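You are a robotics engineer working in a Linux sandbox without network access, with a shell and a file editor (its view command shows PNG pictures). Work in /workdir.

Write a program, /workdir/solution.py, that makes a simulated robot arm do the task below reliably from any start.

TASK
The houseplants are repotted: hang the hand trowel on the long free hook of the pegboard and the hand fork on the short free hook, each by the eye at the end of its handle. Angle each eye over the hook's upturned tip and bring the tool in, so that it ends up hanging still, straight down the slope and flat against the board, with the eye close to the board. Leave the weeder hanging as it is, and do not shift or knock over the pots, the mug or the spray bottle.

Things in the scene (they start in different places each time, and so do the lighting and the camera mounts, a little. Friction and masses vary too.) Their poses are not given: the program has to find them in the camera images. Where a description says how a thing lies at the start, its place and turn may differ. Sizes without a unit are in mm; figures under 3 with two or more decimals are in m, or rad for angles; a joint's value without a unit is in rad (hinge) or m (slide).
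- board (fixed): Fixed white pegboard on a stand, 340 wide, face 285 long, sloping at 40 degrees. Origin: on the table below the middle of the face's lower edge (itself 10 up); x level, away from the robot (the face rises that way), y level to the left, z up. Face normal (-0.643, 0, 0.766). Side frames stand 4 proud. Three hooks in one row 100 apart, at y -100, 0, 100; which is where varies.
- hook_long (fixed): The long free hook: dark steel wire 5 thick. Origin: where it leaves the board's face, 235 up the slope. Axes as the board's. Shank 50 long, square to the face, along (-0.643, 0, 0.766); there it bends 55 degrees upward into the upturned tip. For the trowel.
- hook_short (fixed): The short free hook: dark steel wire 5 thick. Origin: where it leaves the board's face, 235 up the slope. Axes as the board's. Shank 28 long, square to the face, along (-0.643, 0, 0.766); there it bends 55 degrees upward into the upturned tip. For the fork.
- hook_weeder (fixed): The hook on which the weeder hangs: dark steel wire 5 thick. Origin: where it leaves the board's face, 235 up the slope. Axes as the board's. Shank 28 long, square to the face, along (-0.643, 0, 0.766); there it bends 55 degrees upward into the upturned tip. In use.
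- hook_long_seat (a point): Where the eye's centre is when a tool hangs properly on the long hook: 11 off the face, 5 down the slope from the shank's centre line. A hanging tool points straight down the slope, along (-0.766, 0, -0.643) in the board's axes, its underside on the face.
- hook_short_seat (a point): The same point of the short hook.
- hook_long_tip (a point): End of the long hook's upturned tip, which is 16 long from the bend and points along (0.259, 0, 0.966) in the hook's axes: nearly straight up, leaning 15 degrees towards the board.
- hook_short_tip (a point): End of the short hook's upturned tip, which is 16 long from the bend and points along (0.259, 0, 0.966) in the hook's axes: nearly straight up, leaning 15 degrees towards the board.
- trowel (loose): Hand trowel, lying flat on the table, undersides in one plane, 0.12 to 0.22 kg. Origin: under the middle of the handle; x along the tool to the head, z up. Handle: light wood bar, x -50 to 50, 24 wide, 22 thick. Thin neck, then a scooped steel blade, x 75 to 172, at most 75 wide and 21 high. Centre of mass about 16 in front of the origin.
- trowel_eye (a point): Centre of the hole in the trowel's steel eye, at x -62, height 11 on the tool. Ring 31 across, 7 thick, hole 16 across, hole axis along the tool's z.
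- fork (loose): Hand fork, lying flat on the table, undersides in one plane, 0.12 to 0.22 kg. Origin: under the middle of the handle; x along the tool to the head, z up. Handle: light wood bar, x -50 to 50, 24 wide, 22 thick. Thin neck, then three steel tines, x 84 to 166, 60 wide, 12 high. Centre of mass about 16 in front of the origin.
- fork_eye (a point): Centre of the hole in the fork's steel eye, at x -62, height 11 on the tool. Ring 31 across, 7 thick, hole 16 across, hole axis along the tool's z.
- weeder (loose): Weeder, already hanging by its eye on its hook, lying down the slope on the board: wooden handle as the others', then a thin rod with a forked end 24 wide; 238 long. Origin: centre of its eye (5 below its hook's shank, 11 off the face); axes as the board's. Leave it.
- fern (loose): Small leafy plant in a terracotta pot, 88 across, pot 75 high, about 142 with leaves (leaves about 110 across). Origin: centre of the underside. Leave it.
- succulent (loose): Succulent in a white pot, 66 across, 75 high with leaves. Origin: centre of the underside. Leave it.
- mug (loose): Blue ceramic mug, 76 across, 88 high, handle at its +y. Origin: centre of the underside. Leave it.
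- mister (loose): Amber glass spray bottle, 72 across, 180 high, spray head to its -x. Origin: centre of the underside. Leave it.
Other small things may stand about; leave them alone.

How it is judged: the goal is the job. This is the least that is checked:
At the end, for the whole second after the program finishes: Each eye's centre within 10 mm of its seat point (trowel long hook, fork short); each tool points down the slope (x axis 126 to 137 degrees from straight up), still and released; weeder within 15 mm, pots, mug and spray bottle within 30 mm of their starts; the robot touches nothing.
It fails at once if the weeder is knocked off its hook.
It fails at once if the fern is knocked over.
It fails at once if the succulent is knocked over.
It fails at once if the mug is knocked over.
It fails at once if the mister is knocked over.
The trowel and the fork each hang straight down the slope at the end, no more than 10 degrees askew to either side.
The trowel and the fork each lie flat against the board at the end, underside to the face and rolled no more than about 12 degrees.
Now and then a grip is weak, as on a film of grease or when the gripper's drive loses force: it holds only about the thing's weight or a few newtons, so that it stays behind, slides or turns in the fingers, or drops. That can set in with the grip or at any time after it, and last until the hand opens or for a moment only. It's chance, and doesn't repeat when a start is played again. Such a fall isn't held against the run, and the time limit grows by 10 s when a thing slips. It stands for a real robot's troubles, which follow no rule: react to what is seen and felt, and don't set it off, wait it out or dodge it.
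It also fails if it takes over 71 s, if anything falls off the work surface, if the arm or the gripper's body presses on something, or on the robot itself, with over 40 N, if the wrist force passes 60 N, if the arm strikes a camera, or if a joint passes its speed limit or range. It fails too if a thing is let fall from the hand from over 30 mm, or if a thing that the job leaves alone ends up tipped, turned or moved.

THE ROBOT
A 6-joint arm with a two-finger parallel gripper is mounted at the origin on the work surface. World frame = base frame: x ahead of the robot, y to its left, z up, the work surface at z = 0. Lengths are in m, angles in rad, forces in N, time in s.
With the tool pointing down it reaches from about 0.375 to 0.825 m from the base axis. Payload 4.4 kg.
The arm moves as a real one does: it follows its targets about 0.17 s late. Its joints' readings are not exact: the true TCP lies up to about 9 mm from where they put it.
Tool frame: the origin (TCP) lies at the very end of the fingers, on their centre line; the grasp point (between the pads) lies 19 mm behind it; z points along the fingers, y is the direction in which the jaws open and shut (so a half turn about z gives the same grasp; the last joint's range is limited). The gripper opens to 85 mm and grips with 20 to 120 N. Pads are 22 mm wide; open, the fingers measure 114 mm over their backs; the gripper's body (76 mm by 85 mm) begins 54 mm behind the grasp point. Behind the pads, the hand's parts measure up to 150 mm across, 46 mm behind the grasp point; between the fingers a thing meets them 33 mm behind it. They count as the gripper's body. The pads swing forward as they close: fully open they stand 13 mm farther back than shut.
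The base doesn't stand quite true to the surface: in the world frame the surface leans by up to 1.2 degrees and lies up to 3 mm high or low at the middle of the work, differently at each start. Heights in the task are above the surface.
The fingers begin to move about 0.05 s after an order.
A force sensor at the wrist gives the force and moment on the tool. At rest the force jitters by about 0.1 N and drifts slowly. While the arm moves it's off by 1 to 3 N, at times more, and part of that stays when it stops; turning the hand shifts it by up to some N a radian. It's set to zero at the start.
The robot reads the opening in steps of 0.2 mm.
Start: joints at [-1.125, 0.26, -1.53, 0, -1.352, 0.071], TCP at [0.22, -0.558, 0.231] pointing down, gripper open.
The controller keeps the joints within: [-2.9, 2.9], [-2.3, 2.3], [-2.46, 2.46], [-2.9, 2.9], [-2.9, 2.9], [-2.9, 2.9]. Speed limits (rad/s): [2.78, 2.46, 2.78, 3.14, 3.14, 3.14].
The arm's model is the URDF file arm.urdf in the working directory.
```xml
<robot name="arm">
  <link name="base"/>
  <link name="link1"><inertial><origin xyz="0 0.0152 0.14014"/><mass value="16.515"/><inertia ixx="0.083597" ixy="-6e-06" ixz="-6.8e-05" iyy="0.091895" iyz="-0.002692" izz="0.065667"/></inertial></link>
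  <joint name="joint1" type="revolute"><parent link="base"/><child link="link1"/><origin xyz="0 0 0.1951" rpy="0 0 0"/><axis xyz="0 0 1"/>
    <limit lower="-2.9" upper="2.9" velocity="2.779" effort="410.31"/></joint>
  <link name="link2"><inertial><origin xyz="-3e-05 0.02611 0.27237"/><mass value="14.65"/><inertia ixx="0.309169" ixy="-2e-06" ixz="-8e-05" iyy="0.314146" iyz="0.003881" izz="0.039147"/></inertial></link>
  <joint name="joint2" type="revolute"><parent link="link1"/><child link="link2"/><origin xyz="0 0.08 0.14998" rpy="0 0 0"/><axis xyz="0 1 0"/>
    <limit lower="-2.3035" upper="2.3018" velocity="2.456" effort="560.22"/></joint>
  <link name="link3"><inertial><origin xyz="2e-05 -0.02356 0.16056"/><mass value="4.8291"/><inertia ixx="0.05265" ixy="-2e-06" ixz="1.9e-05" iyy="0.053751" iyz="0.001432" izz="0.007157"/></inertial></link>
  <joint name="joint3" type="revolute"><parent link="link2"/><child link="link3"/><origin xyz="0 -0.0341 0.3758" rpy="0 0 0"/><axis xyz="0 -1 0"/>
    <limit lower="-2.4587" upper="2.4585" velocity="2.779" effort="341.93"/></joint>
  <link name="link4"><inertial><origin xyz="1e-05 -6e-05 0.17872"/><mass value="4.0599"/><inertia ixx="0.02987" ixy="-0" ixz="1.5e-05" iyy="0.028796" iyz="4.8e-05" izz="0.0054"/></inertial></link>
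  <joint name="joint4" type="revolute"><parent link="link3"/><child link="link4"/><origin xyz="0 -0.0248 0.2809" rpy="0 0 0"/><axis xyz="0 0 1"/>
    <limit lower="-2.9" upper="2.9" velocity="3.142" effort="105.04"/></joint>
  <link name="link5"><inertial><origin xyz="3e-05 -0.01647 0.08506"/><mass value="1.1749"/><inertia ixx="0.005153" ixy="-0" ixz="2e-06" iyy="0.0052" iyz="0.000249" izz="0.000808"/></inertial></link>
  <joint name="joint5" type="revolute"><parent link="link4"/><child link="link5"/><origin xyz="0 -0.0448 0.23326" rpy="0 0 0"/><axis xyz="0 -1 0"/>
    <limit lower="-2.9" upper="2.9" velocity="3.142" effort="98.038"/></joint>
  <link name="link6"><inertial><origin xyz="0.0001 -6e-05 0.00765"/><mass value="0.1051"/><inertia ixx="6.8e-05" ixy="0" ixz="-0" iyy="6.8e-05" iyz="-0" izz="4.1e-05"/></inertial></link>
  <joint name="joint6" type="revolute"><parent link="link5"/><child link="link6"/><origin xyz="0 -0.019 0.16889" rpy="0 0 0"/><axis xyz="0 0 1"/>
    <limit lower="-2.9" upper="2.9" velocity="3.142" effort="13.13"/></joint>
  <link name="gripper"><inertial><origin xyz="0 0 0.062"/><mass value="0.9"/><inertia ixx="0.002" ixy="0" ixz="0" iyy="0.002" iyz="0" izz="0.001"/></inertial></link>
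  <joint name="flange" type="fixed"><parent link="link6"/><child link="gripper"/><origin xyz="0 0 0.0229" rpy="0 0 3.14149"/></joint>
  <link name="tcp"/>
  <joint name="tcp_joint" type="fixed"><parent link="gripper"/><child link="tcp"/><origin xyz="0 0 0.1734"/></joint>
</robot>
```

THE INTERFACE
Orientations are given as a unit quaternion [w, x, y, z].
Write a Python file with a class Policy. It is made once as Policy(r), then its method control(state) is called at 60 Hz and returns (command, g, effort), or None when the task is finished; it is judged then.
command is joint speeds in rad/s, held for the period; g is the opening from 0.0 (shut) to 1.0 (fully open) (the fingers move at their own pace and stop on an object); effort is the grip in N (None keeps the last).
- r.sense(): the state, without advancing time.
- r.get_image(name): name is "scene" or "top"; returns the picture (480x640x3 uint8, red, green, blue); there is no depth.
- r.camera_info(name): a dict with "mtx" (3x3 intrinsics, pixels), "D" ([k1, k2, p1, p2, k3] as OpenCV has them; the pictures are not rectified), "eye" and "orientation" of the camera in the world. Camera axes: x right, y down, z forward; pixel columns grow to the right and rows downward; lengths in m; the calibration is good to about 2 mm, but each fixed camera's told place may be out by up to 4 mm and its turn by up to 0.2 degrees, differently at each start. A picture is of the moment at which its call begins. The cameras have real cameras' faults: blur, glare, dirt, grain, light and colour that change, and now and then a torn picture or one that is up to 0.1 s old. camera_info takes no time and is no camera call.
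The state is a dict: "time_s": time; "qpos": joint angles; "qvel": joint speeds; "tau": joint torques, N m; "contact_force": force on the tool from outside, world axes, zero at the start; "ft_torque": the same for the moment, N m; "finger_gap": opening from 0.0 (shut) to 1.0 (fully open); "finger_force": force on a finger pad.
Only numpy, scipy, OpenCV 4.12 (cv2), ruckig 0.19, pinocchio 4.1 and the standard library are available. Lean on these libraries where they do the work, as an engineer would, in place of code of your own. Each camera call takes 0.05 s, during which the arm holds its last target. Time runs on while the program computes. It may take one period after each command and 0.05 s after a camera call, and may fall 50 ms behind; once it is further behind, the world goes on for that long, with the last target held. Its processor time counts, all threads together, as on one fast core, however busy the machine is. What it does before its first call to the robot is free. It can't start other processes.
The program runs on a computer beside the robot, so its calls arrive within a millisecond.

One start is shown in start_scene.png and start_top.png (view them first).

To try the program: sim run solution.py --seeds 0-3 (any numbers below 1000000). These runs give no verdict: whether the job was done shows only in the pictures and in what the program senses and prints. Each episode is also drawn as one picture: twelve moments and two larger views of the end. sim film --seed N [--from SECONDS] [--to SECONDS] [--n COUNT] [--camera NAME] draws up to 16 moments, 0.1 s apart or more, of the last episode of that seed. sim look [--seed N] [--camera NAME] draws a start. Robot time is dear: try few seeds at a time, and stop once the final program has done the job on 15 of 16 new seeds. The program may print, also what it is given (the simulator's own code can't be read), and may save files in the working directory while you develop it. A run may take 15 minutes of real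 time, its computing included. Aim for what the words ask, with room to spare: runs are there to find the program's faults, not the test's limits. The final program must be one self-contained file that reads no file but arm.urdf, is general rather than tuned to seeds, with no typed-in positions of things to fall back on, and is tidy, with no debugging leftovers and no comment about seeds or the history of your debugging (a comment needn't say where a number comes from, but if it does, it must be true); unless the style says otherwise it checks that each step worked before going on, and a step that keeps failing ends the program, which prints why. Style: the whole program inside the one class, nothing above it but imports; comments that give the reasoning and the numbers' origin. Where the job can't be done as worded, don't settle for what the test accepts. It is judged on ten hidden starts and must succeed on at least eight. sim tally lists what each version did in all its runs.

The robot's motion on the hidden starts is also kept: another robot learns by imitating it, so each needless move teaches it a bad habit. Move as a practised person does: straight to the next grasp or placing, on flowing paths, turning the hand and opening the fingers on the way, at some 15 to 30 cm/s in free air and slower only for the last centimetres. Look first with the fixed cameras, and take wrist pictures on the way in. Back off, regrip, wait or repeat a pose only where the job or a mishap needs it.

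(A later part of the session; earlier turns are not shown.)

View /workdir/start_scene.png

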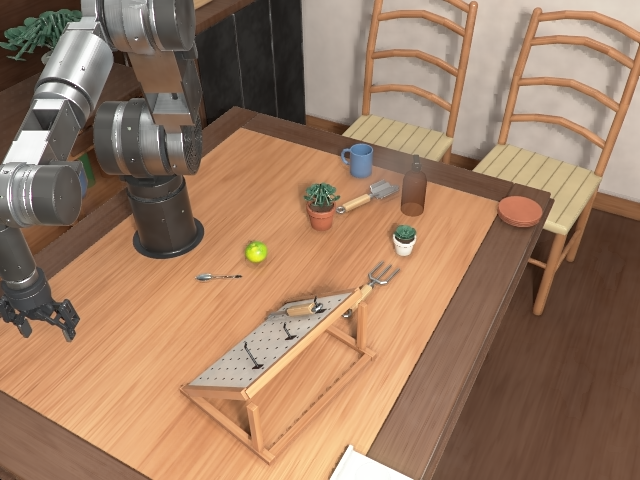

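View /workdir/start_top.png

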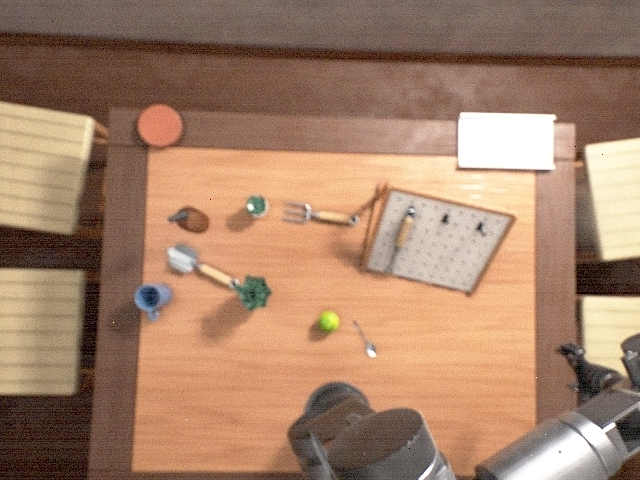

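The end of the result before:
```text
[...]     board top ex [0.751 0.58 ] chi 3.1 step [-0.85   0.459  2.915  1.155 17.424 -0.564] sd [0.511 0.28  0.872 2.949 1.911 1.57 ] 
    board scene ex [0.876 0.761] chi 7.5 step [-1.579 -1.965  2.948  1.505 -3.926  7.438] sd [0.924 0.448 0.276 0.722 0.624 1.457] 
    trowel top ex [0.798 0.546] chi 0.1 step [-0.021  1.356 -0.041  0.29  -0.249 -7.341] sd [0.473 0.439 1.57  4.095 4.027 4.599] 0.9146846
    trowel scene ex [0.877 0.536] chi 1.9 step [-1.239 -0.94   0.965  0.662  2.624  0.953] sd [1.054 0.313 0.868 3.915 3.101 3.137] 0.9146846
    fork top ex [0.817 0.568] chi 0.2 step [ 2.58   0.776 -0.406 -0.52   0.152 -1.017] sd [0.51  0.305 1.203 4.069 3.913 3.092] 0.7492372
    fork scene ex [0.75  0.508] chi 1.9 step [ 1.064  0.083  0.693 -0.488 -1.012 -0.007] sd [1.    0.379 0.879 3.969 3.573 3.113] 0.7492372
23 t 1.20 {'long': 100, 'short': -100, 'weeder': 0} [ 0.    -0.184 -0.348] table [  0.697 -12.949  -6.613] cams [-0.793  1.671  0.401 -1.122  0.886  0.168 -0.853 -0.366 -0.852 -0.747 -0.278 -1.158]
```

View /workdir/pics/o0.png

View /workdir/pics/z.png

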